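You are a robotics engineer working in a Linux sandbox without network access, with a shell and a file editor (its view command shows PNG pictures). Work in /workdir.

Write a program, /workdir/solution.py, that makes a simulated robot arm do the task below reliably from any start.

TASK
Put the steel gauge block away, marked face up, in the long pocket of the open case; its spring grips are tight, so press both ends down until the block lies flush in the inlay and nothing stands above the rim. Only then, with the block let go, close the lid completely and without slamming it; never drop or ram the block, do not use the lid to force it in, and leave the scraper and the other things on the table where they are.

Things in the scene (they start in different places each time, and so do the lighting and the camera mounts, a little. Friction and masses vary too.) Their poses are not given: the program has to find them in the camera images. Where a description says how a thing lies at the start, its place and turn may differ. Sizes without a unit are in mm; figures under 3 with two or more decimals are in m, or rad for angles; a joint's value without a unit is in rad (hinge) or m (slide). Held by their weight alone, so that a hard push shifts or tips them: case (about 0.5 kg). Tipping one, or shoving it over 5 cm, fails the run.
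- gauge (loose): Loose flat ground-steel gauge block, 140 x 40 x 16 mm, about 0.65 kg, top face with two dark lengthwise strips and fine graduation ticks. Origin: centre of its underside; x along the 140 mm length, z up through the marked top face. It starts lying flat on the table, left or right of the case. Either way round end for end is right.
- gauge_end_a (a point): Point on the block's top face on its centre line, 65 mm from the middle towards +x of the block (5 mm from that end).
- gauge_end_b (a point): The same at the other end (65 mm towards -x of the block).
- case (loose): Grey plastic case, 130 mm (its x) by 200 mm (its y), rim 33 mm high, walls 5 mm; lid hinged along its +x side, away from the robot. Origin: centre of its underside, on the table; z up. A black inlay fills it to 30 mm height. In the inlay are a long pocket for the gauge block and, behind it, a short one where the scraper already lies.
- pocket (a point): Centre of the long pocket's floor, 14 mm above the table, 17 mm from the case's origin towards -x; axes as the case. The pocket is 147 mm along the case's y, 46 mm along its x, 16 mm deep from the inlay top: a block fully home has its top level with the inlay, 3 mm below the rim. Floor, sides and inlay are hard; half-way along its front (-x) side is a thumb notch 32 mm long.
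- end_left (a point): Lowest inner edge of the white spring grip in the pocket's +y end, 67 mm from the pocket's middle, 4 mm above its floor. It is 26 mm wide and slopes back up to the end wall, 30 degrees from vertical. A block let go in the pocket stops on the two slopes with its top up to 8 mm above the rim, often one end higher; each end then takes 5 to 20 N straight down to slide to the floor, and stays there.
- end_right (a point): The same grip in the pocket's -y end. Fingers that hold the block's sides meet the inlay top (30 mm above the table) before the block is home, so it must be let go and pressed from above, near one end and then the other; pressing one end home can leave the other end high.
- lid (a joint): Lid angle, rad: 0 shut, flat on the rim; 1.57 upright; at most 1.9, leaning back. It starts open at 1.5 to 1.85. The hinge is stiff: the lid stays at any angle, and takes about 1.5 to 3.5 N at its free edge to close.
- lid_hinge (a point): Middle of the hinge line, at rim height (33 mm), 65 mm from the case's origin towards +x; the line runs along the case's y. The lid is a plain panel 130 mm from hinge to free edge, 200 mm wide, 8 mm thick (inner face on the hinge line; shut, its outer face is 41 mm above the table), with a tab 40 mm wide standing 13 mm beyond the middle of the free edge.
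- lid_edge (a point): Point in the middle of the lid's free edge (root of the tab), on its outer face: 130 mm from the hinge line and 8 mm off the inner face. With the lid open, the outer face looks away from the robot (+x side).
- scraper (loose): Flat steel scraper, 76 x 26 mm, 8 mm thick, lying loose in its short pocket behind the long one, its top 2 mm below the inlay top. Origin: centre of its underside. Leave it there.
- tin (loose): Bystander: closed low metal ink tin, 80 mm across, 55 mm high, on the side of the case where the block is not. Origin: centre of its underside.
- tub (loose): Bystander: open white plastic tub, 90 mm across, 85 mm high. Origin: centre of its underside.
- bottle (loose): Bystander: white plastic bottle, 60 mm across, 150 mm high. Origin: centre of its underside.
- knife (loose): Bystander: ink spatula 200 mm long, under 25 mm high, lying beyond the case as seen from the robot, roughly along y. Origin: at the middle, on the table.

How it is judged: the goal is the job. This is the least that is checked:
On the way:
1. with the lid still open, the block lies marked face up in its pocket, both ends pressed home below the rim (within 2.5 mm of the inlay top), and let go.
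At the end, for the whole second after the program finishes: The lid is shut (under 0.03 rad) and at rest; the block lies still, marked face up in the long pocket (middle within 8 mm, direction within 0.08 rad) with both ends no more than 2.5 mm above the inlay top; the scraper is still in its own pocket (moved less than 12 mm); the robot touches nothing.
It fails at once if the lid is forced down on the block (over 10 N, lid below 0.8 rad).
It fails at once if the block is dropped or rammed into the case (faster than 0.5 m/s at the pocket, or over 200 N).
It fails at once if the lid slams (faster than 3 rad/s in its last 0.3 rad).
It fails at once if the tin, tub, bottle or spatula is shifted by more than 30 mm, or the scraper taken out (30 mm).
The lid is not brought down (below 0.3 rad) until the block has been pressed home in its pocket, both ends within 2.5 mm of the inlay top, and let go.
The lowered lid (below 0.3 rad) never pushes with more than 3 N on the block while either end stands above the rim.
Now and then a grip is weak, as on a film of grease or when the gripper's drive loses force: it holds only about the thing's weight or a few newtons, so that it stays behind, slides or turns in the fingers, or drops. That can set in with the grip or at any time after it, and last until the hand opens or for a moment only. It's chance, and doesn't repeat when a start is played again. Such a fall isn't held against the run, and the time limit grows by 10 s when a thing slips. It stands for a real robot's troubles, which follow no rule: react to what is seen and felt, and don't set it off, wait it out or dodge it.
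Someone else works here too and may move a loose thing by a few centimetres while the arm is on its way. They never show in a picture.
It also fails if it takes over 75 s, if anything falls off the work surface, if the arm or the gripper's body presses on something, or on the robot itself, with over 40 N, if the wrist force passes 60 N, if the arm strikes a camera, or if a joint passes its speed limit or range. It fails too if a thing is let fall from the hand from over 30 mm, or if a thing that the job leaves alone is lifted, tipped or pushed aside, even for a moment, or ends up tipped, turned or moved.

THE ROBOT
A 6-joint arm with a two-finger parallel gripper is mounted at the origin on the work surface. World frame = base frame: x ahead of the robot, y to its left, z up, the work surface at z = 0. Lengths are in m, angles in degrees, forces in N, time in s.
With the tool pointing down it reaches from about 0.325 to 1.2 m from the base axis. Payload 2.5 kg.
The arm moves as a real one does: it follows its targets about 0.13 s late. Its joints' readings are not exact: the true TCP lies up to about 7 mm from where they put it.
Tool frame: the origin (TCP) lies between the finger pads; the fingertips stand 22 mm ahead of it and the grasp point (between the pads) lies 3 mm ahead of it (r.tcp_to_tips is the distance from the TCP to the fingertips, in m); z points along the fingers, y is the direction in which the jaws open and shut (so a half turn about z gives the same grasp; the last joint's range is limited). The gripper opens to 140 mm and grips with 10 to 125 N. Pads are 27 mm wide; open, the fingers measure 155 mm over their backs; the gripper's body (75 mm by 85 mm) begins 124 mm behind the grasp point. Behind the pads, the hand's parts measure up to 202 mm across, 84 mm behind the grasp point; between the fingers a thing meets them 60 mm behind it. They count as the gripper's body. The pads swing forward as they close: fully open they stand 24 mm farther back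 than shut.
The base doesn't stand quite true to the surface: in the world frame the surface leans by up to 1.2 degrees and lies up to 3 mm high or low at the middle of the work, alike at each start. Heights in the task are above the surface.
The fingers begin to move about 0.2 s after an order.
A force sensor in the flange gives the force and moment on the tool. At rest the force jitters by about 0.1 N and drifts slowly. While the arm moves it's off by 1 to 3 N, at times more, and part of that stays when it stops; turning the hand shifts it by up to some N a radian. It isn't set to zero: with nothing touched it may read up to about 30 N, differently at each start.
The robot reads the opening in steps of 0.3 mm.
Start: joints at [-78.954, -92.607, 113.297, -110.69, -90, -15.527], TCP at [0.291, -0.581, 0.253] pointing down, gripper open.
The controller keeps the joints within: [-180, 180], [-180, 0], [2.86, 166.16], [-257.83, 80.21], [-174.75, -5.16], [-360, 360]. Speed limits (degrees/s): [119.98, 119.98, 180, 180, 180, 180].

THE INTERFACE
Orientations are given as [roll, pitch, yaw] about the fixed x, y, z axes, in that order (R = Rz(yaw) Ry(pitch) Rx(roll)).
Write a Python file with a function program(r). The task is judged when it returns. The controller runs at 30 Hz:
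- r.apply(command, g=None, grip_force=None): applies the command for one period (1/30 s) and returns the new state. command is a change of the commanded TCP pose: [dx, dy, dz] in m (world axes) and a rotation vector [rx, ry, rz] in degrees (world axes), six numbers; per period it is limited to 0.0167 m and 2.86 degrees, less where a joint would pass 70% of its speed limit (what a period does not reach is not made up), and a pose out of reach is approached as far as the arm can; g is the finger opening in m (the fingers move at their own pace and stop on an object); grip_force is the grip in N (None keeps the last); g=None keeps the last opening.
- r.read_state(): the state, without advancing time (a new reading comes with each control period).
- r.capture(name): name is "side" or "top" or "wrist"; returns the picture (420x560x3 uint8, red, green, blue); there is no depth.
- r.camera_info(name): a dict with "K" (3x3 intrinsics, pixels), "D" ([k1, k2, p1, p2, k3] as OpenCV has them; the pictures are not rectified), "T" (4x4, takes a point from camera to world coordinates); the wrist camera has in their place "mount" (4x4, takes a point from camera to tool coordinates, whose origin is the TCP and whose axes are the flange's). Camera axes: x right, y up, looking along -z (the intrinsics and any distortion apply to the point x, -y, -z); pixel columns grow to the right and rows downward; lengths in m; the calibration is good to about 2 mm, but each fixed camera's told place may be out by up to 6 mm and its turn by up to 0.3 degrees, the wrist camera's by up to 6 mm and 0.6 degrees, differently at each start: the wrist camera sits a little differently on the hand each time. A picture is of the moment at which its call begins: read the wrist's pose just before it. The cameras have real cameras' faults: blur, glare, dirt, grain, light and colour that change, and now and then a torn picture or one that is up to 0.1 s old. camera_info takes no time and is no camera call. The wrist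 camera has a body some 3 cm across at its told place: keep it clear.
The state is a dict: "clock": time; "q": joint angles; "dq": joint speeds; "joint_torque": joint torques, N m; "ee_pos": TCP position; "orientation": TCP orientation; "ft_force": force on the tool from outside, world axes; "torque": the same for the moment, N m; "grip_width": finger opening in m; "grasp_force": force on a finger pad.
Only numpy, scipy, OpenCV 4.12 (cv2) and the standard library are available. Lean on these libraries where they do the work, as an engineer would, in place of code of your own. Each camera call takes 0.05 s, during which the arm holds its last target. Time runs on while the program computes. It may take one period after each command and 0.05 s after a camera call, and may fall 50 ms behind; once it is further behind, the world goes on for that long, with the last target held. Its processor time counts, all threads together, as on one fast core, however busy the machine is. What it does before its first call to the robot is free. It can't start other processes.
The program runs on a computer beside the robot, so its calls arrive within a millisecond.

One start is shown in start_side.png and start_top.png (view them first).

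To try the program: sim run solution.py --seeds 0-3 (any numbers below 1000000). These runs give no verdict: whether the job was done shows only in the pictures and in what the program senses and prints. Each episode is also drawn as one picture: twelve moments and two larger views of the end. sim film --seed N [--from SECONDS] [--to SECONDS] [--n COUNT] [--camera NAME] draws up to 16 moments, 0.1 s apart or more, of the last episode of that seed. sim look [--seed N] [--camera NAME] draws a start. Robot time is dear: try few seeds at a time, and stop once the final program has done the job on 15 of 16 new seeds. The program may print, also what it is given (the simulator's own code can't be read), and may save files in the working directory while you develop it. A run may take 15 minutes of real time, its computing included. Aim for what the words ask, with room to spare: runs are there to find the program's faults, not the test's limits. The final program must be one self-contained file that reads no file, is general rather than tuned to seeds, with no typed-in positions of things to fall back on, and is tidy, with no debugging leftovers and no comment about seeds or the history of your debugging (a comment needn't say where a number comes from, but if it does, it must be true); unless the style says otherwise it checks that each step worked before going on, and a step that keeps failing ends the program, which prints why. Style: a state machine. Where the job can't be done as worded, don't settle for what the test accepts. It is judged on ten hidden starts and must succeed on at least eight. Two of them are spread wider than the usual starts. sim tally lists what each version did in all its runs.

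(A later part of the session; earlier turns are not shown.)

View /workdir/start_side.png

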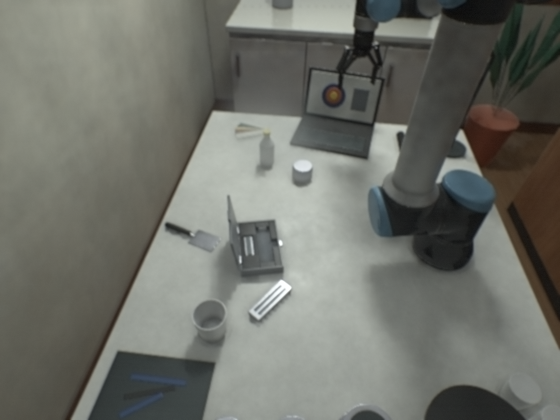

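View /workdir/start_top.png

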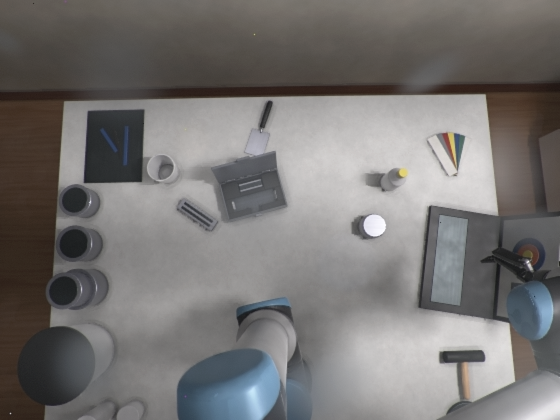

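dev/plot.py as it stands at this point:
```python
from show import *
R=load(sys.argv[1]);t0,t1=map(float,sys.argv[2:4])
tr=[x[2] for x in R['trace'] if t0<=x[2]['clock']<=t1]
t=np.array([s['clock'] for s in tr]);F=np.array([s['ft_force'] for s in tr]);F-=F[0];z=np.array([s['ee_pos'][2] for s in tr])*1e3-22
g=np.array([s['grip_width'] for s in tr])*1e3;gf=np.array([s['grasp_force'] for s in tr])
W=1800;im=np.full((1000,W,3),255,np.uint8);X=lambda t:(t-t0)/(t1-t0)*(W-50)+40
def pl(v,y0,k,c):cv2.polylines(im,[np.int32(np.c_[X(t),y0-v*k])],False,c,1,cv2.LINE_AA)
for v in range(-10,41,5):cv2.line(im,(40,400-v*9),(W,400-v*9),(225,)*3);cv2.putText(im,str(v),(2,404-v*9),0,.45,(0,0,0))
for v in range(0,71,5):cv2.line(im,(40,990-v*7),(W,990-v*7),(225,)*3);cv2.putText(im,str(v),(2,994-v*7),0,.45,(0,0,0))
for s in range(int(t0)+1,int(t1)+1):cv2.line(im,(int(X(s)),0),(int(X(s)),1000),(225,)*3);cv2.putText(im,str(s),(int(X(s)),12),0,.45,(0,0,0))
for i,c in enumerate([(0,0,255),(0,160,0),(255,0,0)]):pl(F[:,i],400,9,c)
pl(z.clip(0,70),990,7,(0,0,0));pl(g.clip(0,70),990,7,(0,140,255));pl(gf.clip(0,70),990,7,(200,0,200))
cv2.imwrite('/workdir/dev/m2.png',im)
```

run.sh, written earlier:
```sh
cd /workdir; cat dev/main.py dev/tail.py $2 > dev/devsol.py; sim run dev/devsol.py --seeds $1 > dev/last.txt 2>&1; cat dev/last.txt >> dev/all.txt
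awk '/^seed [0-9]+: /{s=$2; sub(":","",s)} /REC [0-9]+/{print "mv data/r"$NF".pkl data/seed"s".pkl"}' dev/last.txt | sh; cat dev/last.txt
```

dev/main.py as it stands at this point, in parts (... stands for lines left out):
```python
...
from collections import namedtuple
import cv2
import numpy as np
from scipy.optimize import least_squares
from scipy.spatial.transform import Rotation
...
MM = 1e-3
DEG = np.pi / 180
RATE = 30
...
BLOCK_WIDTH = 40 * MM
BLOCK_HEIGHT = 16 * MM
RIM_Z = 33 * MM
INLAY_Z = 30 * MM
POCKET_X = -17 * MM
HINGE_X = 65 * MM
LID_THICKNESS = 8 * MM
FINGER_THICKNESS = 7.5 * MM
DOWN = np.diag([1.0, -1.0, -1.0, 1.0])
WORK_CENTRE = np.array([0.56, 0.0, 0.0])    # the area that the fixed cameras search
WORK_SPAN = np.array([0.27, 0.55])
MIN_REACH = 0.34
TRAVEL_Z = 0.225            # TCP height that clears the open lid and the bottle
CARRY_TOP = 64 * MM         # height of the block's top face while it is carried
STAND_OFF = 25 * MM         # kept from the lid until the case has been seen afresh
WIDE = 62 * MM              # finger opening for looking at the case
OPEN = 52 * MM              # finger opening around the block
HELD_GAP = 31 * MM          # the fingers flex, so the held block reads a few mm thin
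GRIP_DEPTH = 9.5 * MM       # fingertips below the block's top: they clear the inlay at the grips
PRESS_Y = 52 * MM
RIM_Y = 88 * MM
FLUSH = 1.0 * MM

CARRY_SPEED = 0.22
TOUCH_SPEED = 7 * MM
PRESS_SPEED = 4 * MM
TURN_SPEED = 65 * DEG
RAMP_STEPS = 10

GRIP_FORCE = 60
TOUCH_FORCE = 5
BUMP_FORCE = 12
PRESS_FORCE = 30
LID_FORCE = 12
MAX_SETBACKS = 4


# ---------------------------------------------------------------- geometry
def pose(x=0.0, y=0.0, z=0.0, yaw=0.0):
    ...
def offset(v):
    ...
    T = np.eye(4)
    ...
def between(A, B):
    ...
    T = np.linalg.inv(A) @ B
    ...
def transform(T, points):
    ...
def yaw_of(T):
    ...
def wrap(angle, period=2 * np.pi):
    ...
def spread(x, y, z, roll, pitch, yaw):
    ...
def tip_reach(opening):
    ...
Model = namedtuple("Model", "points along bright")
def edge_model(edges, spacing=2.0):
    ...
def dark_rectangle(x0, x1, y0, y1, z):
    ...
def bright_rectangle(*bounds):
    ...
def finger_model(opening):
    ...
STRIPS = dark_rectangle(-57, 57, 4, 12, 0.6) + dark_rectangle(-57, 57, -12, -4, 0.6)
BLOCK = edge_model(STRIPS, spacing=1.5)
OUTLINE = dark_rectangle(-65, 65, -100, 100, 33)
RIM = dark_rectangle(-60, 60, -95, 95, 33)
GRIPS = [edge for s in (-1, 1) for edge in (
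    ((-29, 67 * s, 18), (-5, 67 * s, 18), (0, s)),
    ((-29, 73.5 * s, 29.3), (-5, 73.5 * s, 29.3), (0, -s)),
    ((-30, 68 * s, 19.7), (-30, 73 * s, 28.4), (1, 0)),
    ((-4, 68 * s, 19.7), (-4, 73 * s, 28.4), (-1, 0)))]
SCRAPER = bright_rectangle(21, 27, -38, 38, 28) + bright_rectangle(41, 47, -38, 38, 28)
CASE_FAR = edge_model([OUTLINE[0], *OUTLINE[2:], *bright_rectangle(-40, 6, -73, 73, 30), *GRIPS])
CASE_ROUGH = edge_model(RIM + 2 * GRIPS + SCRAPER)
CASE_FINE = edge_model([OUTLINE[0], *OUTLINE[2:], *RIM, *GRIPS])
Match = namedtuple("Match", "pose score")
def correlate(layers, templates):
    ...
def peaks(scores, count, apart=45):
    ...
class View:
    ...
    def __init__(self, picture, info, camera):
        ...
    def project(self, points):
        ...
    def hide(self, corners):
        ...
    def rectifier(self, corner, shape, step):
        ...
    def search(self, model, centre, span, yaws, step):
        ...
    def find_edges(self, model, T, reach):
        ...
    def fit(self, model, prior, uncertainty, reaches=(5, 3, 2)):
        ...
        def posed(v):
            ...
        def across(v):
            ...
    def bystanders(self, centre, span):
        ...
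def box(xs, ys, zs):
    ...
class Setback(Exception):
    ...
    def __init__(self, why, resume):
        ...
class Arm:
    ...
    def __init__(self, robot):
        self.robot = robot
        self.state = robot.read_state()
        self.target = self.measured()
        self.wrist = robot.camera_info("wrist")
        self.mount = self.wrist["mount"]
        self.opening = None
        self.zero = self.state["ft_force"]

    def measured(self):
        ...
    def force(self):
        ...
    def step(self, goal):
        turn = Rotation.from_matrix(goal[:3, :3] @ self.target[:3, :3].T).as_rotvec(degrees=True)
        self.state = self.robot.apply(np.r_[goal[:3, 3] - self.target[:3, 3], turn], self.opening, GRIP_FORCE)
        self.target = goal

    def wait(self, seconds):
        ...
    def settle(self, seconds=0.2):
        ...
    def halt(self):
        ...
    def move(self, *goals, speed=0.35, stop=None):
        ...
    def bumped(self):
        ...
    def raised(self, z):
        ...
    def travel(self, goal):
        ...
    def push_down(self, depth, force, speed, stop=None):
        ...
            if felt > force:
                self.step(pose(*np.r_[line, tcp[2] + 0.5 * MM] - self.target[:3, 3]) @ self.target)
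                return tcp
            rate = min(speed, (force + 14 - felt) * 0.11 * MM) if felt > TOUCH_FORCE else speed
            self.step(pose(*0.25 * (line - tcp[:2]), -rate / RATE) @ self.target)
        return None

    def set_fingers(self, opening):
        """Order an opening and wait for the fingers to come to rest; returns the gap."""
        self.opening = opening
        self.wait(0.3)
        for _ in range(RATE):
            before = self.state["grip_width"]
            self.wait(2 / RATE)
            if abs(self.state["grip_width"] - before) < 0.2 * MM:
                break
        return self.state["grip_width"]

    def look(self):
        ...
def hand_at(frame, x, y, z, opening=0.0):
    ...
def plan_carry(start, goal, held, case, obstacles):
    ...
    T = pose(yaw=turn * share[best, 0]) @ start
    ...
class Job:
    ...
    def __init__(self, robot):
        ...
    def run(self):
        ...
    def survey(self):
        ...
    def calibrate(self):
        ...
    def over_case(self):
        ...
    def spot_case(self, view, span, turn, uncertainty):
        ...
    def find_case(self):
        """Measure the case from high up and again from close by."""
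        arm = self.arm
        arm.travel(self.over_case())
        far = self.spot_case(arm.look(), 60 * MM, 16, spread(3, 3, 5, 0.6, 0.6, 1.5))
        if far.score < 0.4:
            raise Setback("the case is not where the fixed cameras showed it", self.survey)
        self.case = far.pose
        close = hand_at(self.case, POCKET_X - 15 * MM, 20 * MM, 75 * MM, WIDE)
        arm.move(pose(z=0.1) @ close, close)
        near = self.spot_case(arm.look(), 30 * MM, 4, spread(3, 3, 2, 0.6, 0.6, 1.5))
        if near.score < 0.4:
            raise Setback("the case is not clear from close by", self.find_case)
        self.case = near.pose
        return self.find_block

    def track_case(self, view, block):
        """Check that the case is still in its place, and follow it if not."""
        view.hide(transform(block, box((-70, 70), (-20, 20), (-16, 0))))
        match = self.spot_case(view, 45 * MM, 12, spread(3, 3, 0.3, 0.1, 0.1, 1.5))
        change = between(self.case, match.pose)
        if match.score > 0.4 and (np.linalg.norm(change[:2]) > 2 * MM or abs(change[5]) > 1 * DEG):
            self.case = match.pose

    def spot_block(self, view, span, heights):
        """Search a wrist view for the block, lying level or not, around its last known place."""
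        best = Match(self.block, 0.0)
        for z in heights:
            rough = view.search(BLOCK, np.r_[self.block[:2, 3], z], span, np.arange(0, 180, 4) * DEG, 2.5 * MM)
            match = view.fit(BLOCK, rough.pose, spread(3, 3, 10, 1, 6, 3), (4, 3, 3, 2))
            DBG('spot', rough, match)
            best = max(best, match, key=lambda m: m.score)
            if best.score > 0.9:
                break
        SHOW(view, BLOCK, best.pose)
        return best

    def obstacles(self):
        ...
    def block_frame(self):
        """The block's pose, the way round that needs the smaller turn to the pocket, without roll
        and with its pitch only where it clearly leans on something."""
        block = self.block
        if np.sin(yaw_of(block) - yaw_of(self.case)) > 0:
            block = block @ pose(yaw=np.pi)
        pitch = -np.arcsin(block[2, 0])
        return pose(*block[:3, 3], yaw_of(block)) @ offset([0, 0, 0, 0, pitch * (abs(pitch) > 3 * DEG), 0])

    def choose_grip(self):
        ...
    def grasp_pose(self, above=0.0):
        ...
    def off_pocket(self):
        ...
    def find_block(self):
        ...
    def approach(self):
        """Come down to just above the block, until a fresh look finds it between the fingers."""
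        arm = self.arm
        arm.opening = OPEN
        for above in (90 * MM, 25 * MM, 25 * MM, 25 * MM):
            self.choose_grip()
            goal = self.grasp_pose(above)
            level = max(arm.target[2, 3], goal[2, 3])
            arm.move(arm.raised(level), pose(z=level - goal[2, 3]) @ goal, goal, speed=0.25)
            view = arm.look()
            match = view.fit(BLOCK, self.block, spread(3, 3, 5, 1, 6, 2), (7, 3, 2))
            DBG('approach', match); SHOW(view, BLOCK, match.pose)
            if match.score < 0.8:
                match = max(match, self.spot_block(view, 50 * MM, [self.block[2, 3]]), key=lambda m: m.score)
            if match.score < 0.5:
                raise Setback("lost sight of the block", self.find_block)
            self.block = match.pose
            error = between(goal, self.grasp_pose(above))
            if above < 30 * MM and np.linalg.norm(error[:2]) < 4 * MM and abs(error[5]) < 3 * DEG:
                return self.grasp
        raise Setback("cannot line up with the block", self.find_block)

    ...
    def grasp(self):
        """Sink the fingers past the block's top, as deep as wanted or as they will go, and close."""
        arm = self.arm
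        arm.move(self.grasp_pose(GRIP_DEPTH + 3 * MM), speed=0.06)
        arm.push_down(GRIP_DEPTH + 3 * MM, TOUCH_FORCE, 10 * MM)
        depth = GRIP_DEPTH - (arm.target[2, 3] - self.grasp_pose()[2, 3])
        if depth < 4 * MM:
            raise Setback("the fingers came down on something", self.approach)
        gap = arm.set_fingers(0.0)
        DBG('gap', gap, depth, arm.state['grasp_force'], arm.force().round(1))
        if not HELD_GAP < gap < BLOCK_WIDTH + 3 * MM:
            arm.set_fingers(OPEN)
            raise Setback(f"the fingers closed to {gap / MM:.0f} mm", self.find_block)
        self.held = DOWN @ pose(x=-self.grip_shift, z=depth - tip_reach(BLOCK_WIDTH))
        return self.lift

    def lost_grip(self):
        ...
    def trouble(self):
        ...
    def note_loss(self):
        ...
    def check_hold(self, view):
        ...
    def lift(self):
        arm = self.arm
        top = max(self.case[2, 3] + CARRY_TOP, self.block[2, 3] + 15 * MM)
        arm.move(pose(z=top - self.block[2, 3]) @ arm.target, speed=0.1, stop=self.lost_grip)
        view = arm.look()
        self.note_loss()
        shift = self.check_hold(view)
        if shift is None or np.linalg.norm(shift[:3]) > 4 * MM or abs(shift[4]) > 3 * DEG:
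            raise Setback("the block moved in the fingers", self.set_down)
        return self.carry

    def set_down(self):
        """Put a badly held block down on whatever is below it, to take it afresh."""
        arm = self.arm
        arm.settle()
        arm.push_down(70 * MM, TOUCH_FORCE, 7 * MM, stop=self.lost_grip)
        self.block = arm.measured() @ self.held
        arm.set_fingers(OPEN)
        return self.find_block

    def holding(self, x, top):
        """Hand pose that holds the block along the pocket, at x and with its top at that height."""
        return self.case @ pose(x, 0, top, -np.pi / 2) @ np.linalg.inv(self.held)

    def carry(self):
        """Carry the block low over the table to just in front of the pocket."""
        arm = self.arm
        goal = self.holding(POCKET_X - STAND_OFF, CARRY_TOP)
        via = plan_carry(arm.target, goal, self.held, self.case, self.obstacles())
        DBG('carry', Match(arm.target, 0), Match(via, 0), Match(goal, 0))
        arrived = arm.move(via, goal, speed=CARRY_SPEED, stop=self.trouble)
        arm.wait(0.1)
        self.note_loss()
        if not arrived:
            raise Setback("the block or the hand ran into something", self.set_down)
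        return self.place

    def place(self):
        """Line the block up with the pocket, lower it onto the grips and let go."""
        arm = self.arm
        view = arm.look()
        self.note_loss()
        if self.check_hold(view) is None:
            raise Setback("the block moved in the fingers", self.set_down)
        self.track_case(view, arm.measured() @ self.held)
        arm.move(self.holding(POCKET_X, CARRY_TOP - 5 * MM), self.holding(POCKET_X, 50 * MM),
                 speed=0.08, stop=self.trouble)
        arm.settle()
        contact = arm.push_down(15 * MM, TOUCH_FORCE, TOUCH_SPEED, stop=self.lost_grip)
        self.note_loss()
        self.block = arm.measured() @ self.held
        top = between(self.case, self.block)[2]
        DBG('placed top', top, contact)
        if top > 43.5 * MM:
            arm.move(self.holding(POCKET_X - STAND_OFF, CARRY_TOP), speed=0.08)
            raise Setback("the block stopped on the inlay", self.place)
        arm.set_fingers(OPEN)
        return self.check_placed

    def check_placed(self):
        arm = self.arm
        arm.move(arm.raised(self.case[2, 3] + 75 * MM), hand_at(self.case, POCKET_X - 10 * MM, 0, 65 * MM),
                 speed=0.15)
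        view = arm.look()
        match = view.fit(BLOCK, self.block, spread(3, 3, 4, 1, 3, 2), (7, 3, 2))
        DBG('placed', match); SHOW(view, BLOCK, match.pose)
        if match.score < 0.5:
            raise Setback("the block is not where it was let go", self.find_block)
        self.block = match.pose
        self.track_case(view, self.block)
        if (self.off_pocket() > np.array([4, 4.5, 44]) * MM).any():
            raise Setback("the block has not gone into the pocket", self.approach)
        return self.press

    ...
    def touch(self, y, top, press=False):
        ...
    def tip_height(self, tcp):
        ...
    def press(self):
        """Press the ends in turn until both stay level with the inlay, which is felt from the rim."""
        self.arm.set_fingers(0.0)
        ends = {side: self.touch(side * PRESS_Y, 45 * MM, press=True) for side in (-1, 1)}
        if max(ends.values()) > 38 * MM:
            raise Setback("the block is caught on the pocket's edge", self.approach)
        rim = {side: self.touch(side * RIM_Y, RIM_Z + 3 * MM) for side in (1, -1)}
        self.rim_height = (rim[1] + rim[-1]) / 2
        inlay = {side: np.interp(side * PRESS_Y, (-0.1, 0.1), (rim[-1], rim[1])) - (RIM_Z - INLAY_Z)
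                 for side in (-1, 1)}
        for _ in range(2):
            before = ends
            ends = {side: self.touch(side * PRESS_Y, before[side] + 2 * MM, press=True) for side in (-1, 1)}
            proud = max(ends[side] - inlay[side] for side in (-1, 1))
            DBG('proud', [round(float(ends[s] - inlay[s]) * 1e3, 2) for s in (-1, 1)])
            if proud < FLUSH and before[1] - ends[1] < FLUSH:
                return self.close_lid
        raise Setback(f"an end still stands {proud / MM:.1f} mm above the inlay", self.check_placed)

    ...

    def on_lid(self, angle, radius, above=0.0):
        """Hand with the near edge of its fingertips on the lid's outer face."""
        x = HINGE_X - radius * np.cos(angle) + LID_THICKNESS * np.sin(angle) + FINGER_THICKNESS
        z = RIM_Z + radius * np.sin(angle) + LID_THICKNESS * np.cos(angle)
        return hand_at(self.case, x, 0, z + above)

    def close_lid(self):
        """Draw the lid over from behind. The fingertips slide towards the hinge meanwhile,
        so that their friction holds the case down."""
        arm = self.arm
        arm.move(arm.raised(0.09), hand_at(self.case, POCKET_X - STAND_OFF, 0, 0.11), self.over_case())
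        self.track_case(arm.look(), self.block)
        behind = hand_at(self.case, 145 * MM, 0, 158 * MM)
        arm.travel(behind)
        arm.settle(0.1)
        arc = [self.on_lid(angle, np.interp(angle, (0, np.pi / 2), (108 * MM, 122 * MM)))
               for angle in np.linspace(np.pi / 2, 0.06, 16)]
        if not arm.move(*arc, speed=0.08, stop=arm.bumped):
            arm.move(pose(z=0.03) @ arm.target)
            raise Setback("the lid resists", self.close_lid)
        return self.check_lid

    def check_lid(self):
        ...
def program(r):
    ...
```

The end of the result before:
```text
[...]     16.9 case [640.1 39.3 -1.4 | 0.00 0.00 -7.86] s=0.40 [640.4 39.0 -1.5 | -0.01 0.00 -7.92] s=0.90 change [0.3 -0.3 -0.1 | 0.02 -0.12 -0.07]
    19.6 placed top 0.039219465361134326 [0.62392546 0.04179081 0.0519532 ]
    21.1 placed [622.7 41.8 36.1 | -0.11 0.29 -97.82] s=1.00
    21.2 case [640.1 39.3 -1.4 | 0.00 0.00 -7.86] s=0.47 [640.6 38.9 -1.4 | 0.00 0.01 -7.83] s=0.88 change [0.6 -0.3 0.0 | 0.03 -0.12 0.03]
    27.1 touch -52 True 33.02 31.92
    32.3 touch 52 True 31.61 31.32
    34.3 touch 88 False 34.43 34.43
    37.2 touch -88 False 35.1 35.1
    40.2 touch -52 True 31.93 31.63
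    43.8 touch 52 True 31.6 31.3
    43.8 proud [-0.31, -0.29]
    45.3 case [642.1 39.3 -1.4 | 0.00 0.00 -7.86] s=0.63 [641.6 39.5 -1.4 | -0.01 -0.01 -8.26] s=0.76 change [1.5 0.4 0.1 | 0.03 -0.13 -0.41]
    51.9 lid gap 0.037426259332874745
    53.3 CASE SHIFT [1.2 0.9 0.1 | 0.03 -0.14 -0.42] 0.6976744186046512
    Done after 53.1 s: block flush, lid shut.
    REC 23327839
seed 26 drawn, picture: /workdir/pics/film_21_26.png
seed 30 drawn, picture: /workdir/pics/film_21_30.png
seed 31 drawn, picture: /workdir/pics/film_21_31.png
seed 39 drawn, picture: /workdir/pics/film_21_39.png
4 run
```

```bash
cd /workdir/dev; python3 plot.py 31 11 26; sim film --seed 26 --from 9.5 --to 15 --n 8 --camera side
```

View /workdir/dev/m2.png

```text
picture: /workdir/dev/pics/part_0_26.png
```

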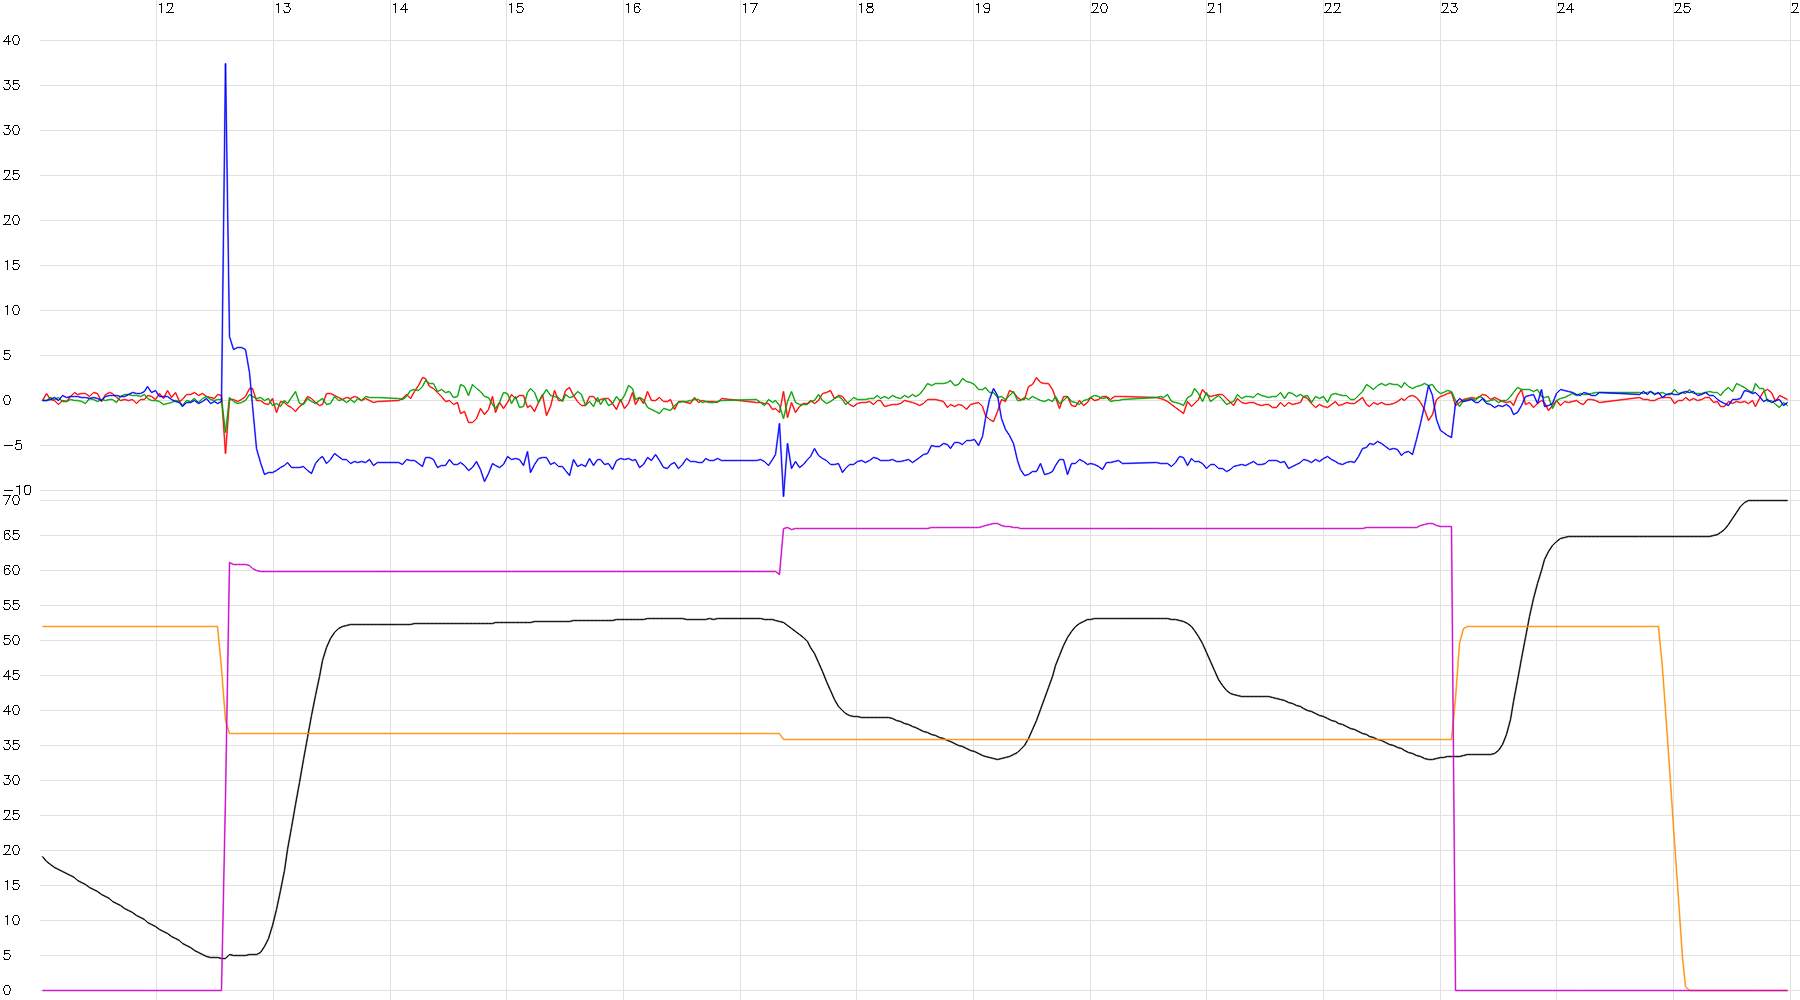

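```bash
cd /workdir; cat > dev/ed.py <<'E'
s=open('/workdir/dev/main.py').read()
def rep(a,b):
    global s
    assert s.count(a)>=1,a
    s=s.replace(a,b)
def cut(a,b,new):
    global s
    i=s.index(a);j=s.index(b,i);s=s[:i]+new+s[j:]
def save(): open('/workdir/dev/main.py','w').write(s)
E
python3 - <<'E'
exec(open('dev/ed.py').read())
rep("self.opening, GRIP_FORCE)","self.opening, self.grip)")
rep("        self.opening = None\n","        self.opening = None\n        self.grip = GRIP_FORCE\n")
rep("GRIP_FORCE = 60\n","GRIP_FORCE = 60\nCLOSING_FORCE = 15\n")
rep("BUMP_FORCE = 12","BUMP_FORCE = 15")
rep("GRIP_DEPTH = 9.5 * MM       # fingertips below the block's top: they clear the inlay at the grips","GRIP_DEPTH = 10 * MM        # fingertips below the block's top: they meet the inlay as it meets the grips")
rep("spread(3, 3, 5, 0.6, 0.6, 1.5)","spread(3, 3, 5, 0.2, 0.2, 1.5)");rep("spread(3, 3, 2, 0.6, 0.6, 1.5)","spread(3, 3, 2, 0.2, 0.2, 1.5)")
rep("spread(3, 3, 10, 1, 6, 3)","spread(3, 3, 10, 5, 6, 3)");rep("spread(3, 3, 5, 1, 6, 2)","spread(3, 3, 5, 5, 6, 2)");rep("spread(3, 3, 4, 1, 3, 2)","spread(3, 3, 4, 3, 3, 2)")
cut("        match = self.spot_case(view, 45","    def spot_block",'''        level = spread(3, 3, 0.3, 0.1, 0.1, 1.5)
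        stayed = view.fit(CASE_FINE, self.case, level, (3, 3, 2))
        moved = self.spot_case(view, 45 * MM, 12, level)
        DBG('stayed', stayed)
        match = moved if moved.score > stayed.score + 0.1 else stayed
        if match.score > 0.45:
            self.case = match.pose

''')
rep("        return pose(*block[:3, 3], yaw_of(block)) @ offset([0, 0, 0, 0, pitch * (abs(pitch) > 3 * DEG), 0])",
"""        core = pose(*transform(block, (0, 0, -BLOCK_HEIGHT / 2)), yaw_of(block))
        return core @ offset([0, 0, 0, 0, pitch * (abs(pitch) > 3 * DEG), 0]) @ pose(z=BLOCK_HEIGHT / 2)""")
cut("        arm.move(self.grasp_pose(GRIP_DEPTH + 3","        if not HELD_GAP",'''        x, y, top = between(self.case, self.block)[:3]
        below = RIM_Z if abs(x) < 110 * MM and abs(y) < 145 * MM else 0
        descent = max(top, below) + 3 * MM - (top - GRIP_DEPTH)
        arm.move(self.grasp_pose(descent), speed=0.06)
        arm.push_down(descent, TOUCH_FORCE, 10 * MM)
        depth = GRIP_DEPTH - (arm.target[2, 3] - self.grasp_pose()[2, 3])
        if depth < 4 * MM:
            raise Setback("the fingers came down on something", self.approach)
        gap = arm.set_fingers(0.0, CLOSING_FORCE)
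        DBG('gap', gap, depth, arm.state['grasp_force'], arm.force().round(1))
''')
cut("    def set_fingers","        for _ in range(RATE)",'''    def set_fingers(self, opening, grip=GRIP_FORCE):
        """Order an opening and wait for the fingers to come to rest; returns the gap."""
        self.opening, self.grip = opening, grip
        self.wait(0.3)
''')
rep('''        top = max(self.case[2, 3] + CARRY_TOP''','''        arm.grip = GRIP_FORCE
        arm.wait(0.2)
        top = max(self.case[2, 3] + CARRY_TOP''')
cut("        contact = arm.push_down(15","        arm.set_fingers(OPEN)\n        return self.check_placed",'''        arm.push_down(15 * MM, TOUCH_FORCE, TOUCH_SPEED, stop=self.lost_grip)
        DBG('placed top', self.held_top())
        if not self.lost_grip() and self.held_top() > 42.5 * MM:
            self.check_hold(arm.look())
        self.note_loss()
        if self.held_top() > 44 * MM:
            arm.move(self.holding(POCKET_X, CARRY_TOP), speed=0.08)
            raise Setback("the block stopped on the inlay", self.place)
        self.block = arm.measured() @ self.held
''')
rep("    def carry(self):",'''    def held_top(self):
        return between(self.case, self.arm.measured() @ self.held)[2]

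    def carry(self):''')
cut("    def close_lid(self):","        behind =",'''    def clear_case(self):
        """Rise out of the case and see whether the pressing has shifted it."""
        arm = self.arm
        arm.move(arm.raised(0.09), hand_at(self.case, POCKET_X - STAND_OFF, 0, 0.11), self.over_case())
        self.track_case(arm.look(), self.block)
        return self.close_lid

    def close_lid(self):
        """Draw the lid over from behind. The fingertips slide towards the hinge meanwhile,
        so that their friction holds the case down."""
        arm = self.arm
''')
rep("before[1] - ends[1] < FLUSH:\n                return self.close_lid","before[1] - ends[1] < FLUSH:\n                return self.clear_case")
save()
E
cat > dev/inject.py <<'E'
# development only: open the fingers for a moment to rehearse a drop; stop once the block is back in the pocket
def make(dist):
    st=dict(n=0,on=False)
    _step=Arm.step;_lift=Job.lift
    def lift(self):
        st['job']=self;st['on']=True;return _lift(self)
    def step(self,goal):
        if st['on'] and st['n']<5:
            j=st['job'];d=np.linalg.norm(between(j.case,self.measured())[:2]-(POCKET_X,0))
            if st['n'] or d<dist:
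                if not st['n']:DBG('INJECT',fmt(between(j.case,self.measured())))
                st['n']+=1;o=self.opening;self.opening=.044;_step(self,goal);self.opening=o;return
        _step(self,goal)
    Arm.step=step;Job.lift=lift
    _touch=Job.touch
    def press(self):DBG('WOULD PRESS')
    Job.press=press
E
for x in "7 0.16" "8 0.10" "9 0.06" "10 0.028"; do set -- $x; (cat dev/inject.py; echo "make($2)") > dev/i.py; bash dev/run.sh $1 dev/i.py | grep -vE "^    [0-9.]+ (carry|survey|grip shift|fingers|stayed)|^ +[0-9.]+\]"; done
```

View /workdir/dev/pics/part_0_26.png

```text
seed 7: ran (43.9 s, 1.35 s of it while the program computed)
  peaks (forces smoothed over 0.04 s; joint_speed as a share of its limit): {'wrist_N': 17.0, 'joint_speed': 0.5}
  printed:
    4.3 case [630.0 -38.0 0.0 | 0.00 0.00 -10.00] s=0.81 [629.6 -39.0 0.7 | 0.01 0.03 -10.45] s=0.75 change [13.9 -0.1 0.7 | 0.01 0.03 1.55]
    5.6 case [629.6 -39.0 0.7 | 0.00 0.00 -10.45] s=0.67 [629.7 -39.7 0.1 | -0.17 -0.04 -10.43] s=0.82 change [0.2 -0.7 -0.6 | -0.18 -0.07 0.02]
    8.2 spot [408.5 266.5 16.1 | 0.00 0.00 172.00] s=0.90 [409.9 265.6 16.8 | 0.50 0.05 172.87] s=1.00
    8.2 ends [[-201.5, 264.5, 17.7], [-341.3, 256.5, 17.6]]
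    9.5 approach [408.9 265.6 17.5 | 1.20 -0.16 172.90] s=1.00
    10.6 approach [408.4 265.6 16.7 | 0.61 0.45 172.86] s=1.00
    12.8 gap 0.039005 0.010333333333333304 15.999450981616974 [-0.   0.7  3.3]
    14.4 hold [407.6 265.5 63.2 | 0.03 -0.04 172.78] s=1.00 shift [0.4 -0.0 -0.5 | 0.01 0.02 -0.09] 60.26898264884949
    15.6 INJECT [-151.5 83.5 74.3 | 81.11 -160.65 -0.27]
    16.2 s, carry: the block slipped out
    17.6 spot [541.9 14.3 16.1 | 0.00 0.00 72.00] s=0.89 [541.3 13.1 16.8 | -0.96 -0.34 72.61] s=1.00
    17.6 ends [[-105.0, -33.5, 16.3], [-88.0, 105.4, 17.5]]
    18.9 approach [541.0 12.4 17.2 | -1.43 0.01 72.66] s=1.00
    20.0 approach [540.6 12.2 16.8 | -0.40 0.33 72.67] s=1.00
    23.7 gap 0.039005 0.010186491003344811 16.0853710770607 [  4.5  -1.9 -15.3]
    24.7 s, lift: the block slipped out
    26.3 spot [541.0 13.6 16.1 | 0.00 0.00 72.00] s=0.90 [541.0 13.1 17.8 | -0.32 -0.08 72.42] s=1.00
    26.3 ends [[-105.5, -33.6, 17.6], [-88.1, 105.3, 18.2]]
    27.6 approach [540.7 12.4 17.5 | 0.66 0.19 72.45] s=1.00
    28.7 approach [540.4 12.3 16.7 | -0.11 0.22 72.42] s=1.00
    32.4 gap 0.039005 0.010079920949487927 16.123710572719574 [ 3.  -1.2 -9.8]
    33.9 hold [539.7 12.2 63.4 | -0.07 -0.35 -107.67] s=1.00 shift [0.2 -0.1 -0.2 | -0.01 -0.35 -0.10] 60.2277410030365
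    35.2 hold [593.4 -37.8 63.5 | -0.03 -0.19 -100.43] s=1.00 shift [-0.0 -0.0 -0.1 | -0.01 -0.03 -0.01] 60.20969867706299
    35.4 case [631.7 -41.7 0.1 | 0.00 0.00 -10.43] s=0.34 [633.8 -41.7 0.0 | -0.04 -0.02 -11.31] s=0.81 change [4.3 -1.1 -0.1 | 0.13 0.02 -0.89]
    37.9 placed top 0.04118006814017056
    39.3 placed [617.6 -39.8 38.0 | 0.41 -0.27 -101.21] s=0.29
    39.2 s, check_placed: the block is not where it was let go
    40.6 spot [622.3 -40.9 16.0 | 0.00 0.00 80.00] s=0.88 [621.9 -43.4 35.4 | 0.22 -0.53 78.85] s=1.00
    40.6 ends [[-11.1, -74.0, 34.7], [-11.5, 65.9, 36.0]]
    42.4 placed [621.8 -44.3 36.2 | 0.49 0.85 78.87] s=1.00
    42.5 case [637.8 -47.7 0.0 | 0.00 0.00 -11.31] s=0.44 [638.4 -47.0 -0.0 | -0.06 -0.02 -11.16] s=0.84 change [5.6 -4.4 -0.1 | -0.02 0.00 0.15]
    42.5 ends [[-16.7, -70.5, 37.2], [-16.8, 69.4, 35.3]]
    42.5 WOULD PRESS
    Done after 42.3 s: block flush, lid shut.
    REC 23471038
seed 7 drawn, picture: /workdir/pics/film_22_7.png
1 run
seed 8: ran (31.51 s, 1.32 s of it while the program computed)
  peaks (forces smoothed over 0.04 s; joint_speed as a share of its limit): {'wrist_N': 16.9, 'joint_speed': 0.47}; upsets: ['gauge was moved 16 mm at 8.8 s']
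  printed:
    4.6 case [426.0 166.0 0.0 | 0.00 0.00 10.00] s=0.86 [425.8 165.8 2.3 | -0.01 0.04 9.33] s=0.87 change [-2.6 -1.7 2.3 | -0.01 0.04 -2.67]
    5.9 case [425.8 165.8 2.3 | 0.00 0.00 9.33] s=0.73 [425.9 165.4 1.3 | 0.13 0.12 9.30] s=0.98 change [0.0 -0.3 -1.0 | 0.14 0.08 -0.04]
    8.4 spot [422.5 -270.0 17.3 | 0.00 0.00 128.00] s=0.91 [423.8 -271.1 20.7 | 0.83 0.61 126.07] s=1.00
    8.4 ends [[-41.1, -492.9, 21.1], [-104.2, -367.9, 19.2]]
    9.7 approach [420.2 -267.2 17.7 | 0.30 -1.53 126.08] s=0.57
    10.0 spot [433.8 -258.6 20.7 | 0.00 0.00 128.00] s=0.87 [433.3 -258.0 20.6 | 0.64 0.83 126.08] s=1.00
    11.1 approach [433.5 -257.6 20.1 | 1.42 0.77 126.14] s=1.00
    13.3 gap 0.039005 0.010333333333333262 15.934233963489532 [-0.1  1.   2.1]
    14.8 hold [433.1 -257.2 64.1 | -0.01 -0.48 -53.83] s=1.00 shift [-0.1 0.1 -0.8 | -0.01 -0.55 0.03] 59.70775226478408
    16.6 INJECT [-49.4 -91.0 73.9 | 153.13 -94.53 0.15]
    17.2 s, carry: the block slipped out
    18.5 spot [383.1 125.5 17.3 | 0.00 0.00 116.00] s=0.89 [386.9 120.5 50.4 | 0.89 -0.34 114.89] s=1.00
    18.5 ends [[-27.1, -105.3, 48.8], [-64.7, 29.5, 49.3]]
    19.9 approach [387.1 120.0 51.3 | 1.42 -0.11 114.88] s=1.00
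    20.9 approach [387.2 120.0 51.4 | 1.10 0.06 114.90] s=1.00
    23.1 gap 0.039005 0.010000000000000146 16.103864014148712 [-0.1 -0.   2.9]
    24.3 hold [386.6 119.8 63.7 | -0.05 -0.49 -65.02] s=1.00 shift [0.2 0.0 -2.3 | 0.00 -0.53 0.08] 64.58233561692509
    25.6 hold [384.0 158.7 64.3 | -0.19 0.27 -80.73] s=1.00 shift [-0.1 -0.0 -0.6 | -0.01 0.13 -0.02] 64.59451321842798
    25.8 case [425.9 165.4 1.3 | 0.00 0.00 9.30] s=0.44 [425.9 165.2 1.3 | 0.05 0.03 9.35] s=0.98 change [-0.1 -0.2 -0.1 | -0.07 -0.09 0.06]
    28.4 placed top 0.03939432489780098
    29.9 placed [408.5 162.4 39.8 | -0.57 0.39 -80.63] s=1.00
    30.2 case [425.9 165.3 1.2 | 0.00 0.00 9.35] s=0.50 [426.0 164.9 1.3 | 0.06 0.02 9.35] s=0.99 change [0.1 -0.4 0.0 | -0.10 -0.12 -0.00]
    30.2 ends [[-17.8, 70.5, 38.7], [-17.7, -69.5, 38.2]]
    30.2 WOULD PRESS
    Done after 29.9 s: block flush, lid shut.
    REC 23508027
seed 8 drawn, picture: /workdir/pics/film_23_8.png
1 run
seed 9: ran (38.63 s, 1.62 s of it while the program computed)
  peaks (forces smoothed over 0.04 s; joint_speed as a share of its limit): {'wrist_N': 21.44, 'joint_speed': 0.36}; upsets: ['gauge was moved 22 mm at 8.4 s']
  printed:
    4.3 case [536.0 0.0 0.0 | 0.00 0.00 10.00] s=0.79 [536.6 -1.0 2.4 | -0.06 0.03 9.15] s=0.84 change [-5.2 -8.1 2.4 | -0.06 0.03 -2.85]
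    5.6 case [536.6 -1.0 2.4 | 0.00 0.00 9.15] s=0.62 [536.0 -0.2 1.8 | -0.04 0.05 9.20] s=0.87 change [-0.4 0.8 -0.6 | 0.02 0.03 0.05]
    7.9 spot [531.5 -375.5 17.8 | 0.00 0.00 64.00] s=0.90 [531.7 -375.1 19.6 | -0.89 1.01 62.49] s=1.00
    7.9 ends [[-106.0, -425.5, 18.7], [-22.4, -313.2, 16.4]]
    9.3 approach [533.8 -378.0 13.9 | -0.67 4.44 62.83] s=0.67
    9.5 spot [511.7 -385.1 19.6 | 0.00 0.00 64.00] s=0.88 [512.7 -385.1 20.0 | -1.15 1.30 62.54] s=1.00
    10.7 approach [512.7 -384.7 20.2 | -0.61 1.89 62.58] s=1.00
    12.9 gap 0.039005 0.010333333333333259 15.990850925445557 [-0.3 -0.2  2.5]
    14.5 hold [512.6 -384.2 64.5 | -0.06 -1.08 -117.39] s=1.00 shift [-0.5 0.1 -0.7 | 0.00 -1.11 0.02] 60.424561500549316
    16.4 INJECT [-72.6 -20.7 74.2 | -115.95 137.16 0.68]
    17.1 s, place: the block slipped out
    18.6 spot [507.1 -6.9 17.8 | 0.00 0.00 100.00] s=0.87 [506.5 -6.6 22.7 | 0.25 1.26 98.47] s=0.97
    18.6 ends [[-31.1, -71.5, 22.4], [-29.3, 68.4, 19.4]]
    19.9 approach [505.5 -4.9 32.1 | 2.72 1.69 98.51] s=0.97
    21.0 approach [505.6 -4.7 37.7 | 5.82 2.26 98.54] s=0.97
    22.2 s, grasp: the fingers came down on something
    23.4 approach [505.9 -5.3 33.7 | 8.28 3.16 98.65] s=0.97
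    24.6 approach [505.9 -4.8 37.8 | 8.45 1.89 98.56] s=0.97
    25.9 s, grasp: the fingers came down on something
    27.1 approach [506.6 -5.2 41.6 | 16.58 -1.59 98.42] s=1.00
    28.2 approach [506.5 -5.0 44.3 | 18.29 0.13 98.50] s=1.00
    30.3 gap 0.041426 0.010000000000000035 14.112959405165384 [-4.2  1.1  8.7]
    31.6 hold [506.2 -4.5 63.4 | -0.03 0.64 -81.72] s=0.98 shift [-0.3 2.7 -2.3 | 0.02 0.61 -0.21] 59.43350887944689
    32.6 hold [494.0 -6.6 63.9 | -0.10 0.18 -80.78] s=0.98 shift [-0.1 -0.1 -1.4 | 0.01 0.19 0.03] 59.43741782190045
    32.8 case [536.0 -0.2 1.8 | 0.00 0.00 9.20] s=0.42 [536.8 -0.5 1.7 | -0.01 -0.00 9.44] s=0.74 change [0.7 -0.4 -0.0 | 0.03 -0.05 0.24]
    35.6 placed top 0.03885722938042047
    37.1 placed [519.6 -3.1 40.1 | -0.34 2.31 -79.66] s=1.00
    37.2 case [536.8 -0.5 1.7 | 0.00 0.00 9.44] s=0.47 [536.7 -0.4 1.7 | -0.02 -0.00 9.33] s=0.84 change [-0.0 0.1 -0.0 | 0.03 -0.06 -0.11]
    37.2 ends [[-18.6, 70.0, 41.3], [-16.1, -69.9, 35.5]]
    37.2 WOULD PRESS
    Done after 36.9 s: block flush, lid shut.
    REC 23557187
seed 9 drawn, picture: /workdir/pics/film_24_9.png
1 run
seed 10: ran (32.38 s, 1.3 s of it while the program computed)
  peaks (forces smoothed over 0.04 s; joint_speed as a share of its limit): {'wrist_N': 16.71, 'joint_speed': 0.55}
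  printed:
    4.8 case [626.0 146.0 0.0 | 0.00 0.00 -18.00] s=0.82 [626.3 145.4 4.3 | 0.01 0.01 -17.19] s=0.82 change [3.0 -1.8 4.3 | 0.01 0.01 0.81]
    6.1 case [624.3 145.4 4.3 | 0.00 0.00 -17.19] s=0.73 [625.6 145.4 3.6 | -0.00 -0.02 -17.21] s=0.88 change [-0.7 -0.1 -0.7 | -0.02 -0.03 -0.02]
    8.7 spot [499.5 -260.0 19.6 | 0.00 0.00 160.00] s=0.87 [501.9 -261.0 22.4 | -0.56 -0.86 161.23] s=1.00
    8.7 ends [[72.0, -426.7, 17.7], [-68.0, -422.9, 19.9]]
    10.0 approach [501.8 -260.9 22.7 | -0.67 -0.13 161.30] s=1.00
    11.1 approach [501.7 -260.9 22.6 | -0.92 0.44 161.35] s=1.00
    13.4 gap 0.039005 0.010333333333333255 16.219523549079895 [-0.3  0.1  1.3]
    14.8 hold [501.6 -259.6 66.2 | 0.03 -0.21 -18.51] s=1.00 shift [-0.1 0.8 -0.9 | 0.01 -0.27 0.14] 59.33912408694596
    17.3 INJECT [-44.8 -2.9 74.9 | -127.04 127.32 0.34]
    17.8 s, place: the block slipped out
    19.3 spot [598.0 152.9 19.6 | 0.00 0.00 72.00] s=0.87 [598.1 153.4 22.8 | 0.12 0.53 72.31] s=0.97
    19.3 ends [[-29.2, -70.5, 19.9], [-28.0, 69.5, 18.6]]
    20.6 approach [597.1 154.9 32.4 | 2.01 0.34 72.50] s=0.97
    21.7 approach [596.7 155.1 37.5 | 4.57 -1.18 72.42] s=0.97
    23.5 gap 0.041426 0.004315236055513842 18.27345244940716 [-2.3  0.6  8.4]
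    24.9 hold [598.4 154.2 68.0 | -0.09 0.26 -107.51] s=0.97 shift [0.3 3.1 0.9 | -0.02 0.28 0.07] 59.430972283571464
    25.9 hold [585.0 157.9 67.6 | -0.06 0.25 -107.22] s=0.97 shift [0.0 0.0 0.5 | -0.02 0.27 -0.01] 59.43418332663896
    26.0 case [627.6 145.4 3.6 | 0.00 0.00 -17.21] s=0.37 [628.8 144.6 3.5 | -0.02 -0.01 -17.17] s=0.71 change [3.3 0.1 -0.1 | -0.02 0.01 0.03]
    29.3 placed top 0.03534278782883292
    30.8 placed [611.3 150.2 41.0 | 0.71 1.10 -107.07] s=1.00
    31.0 case [626.8 144.6 3.5 | 0.00 0.00 -17.17] s=0.47 [628.8 144.5 3.4 | -0.01 -0.01 -17.25] s=0.85 change [0.0 -0.1 -0.1 | 0.01 0.00 -0.07]
    31.0 ends [[-18.6, 70.2, 39.0], [-18.2, -69.8, 36.2]]
    31.0 WOULD PRESS
    Done after 30.7 s: block flush, lid shut.
    REC 23596130
seed 10 drawn, picture: /workdir/pics/film_25_10.png
1 run
```

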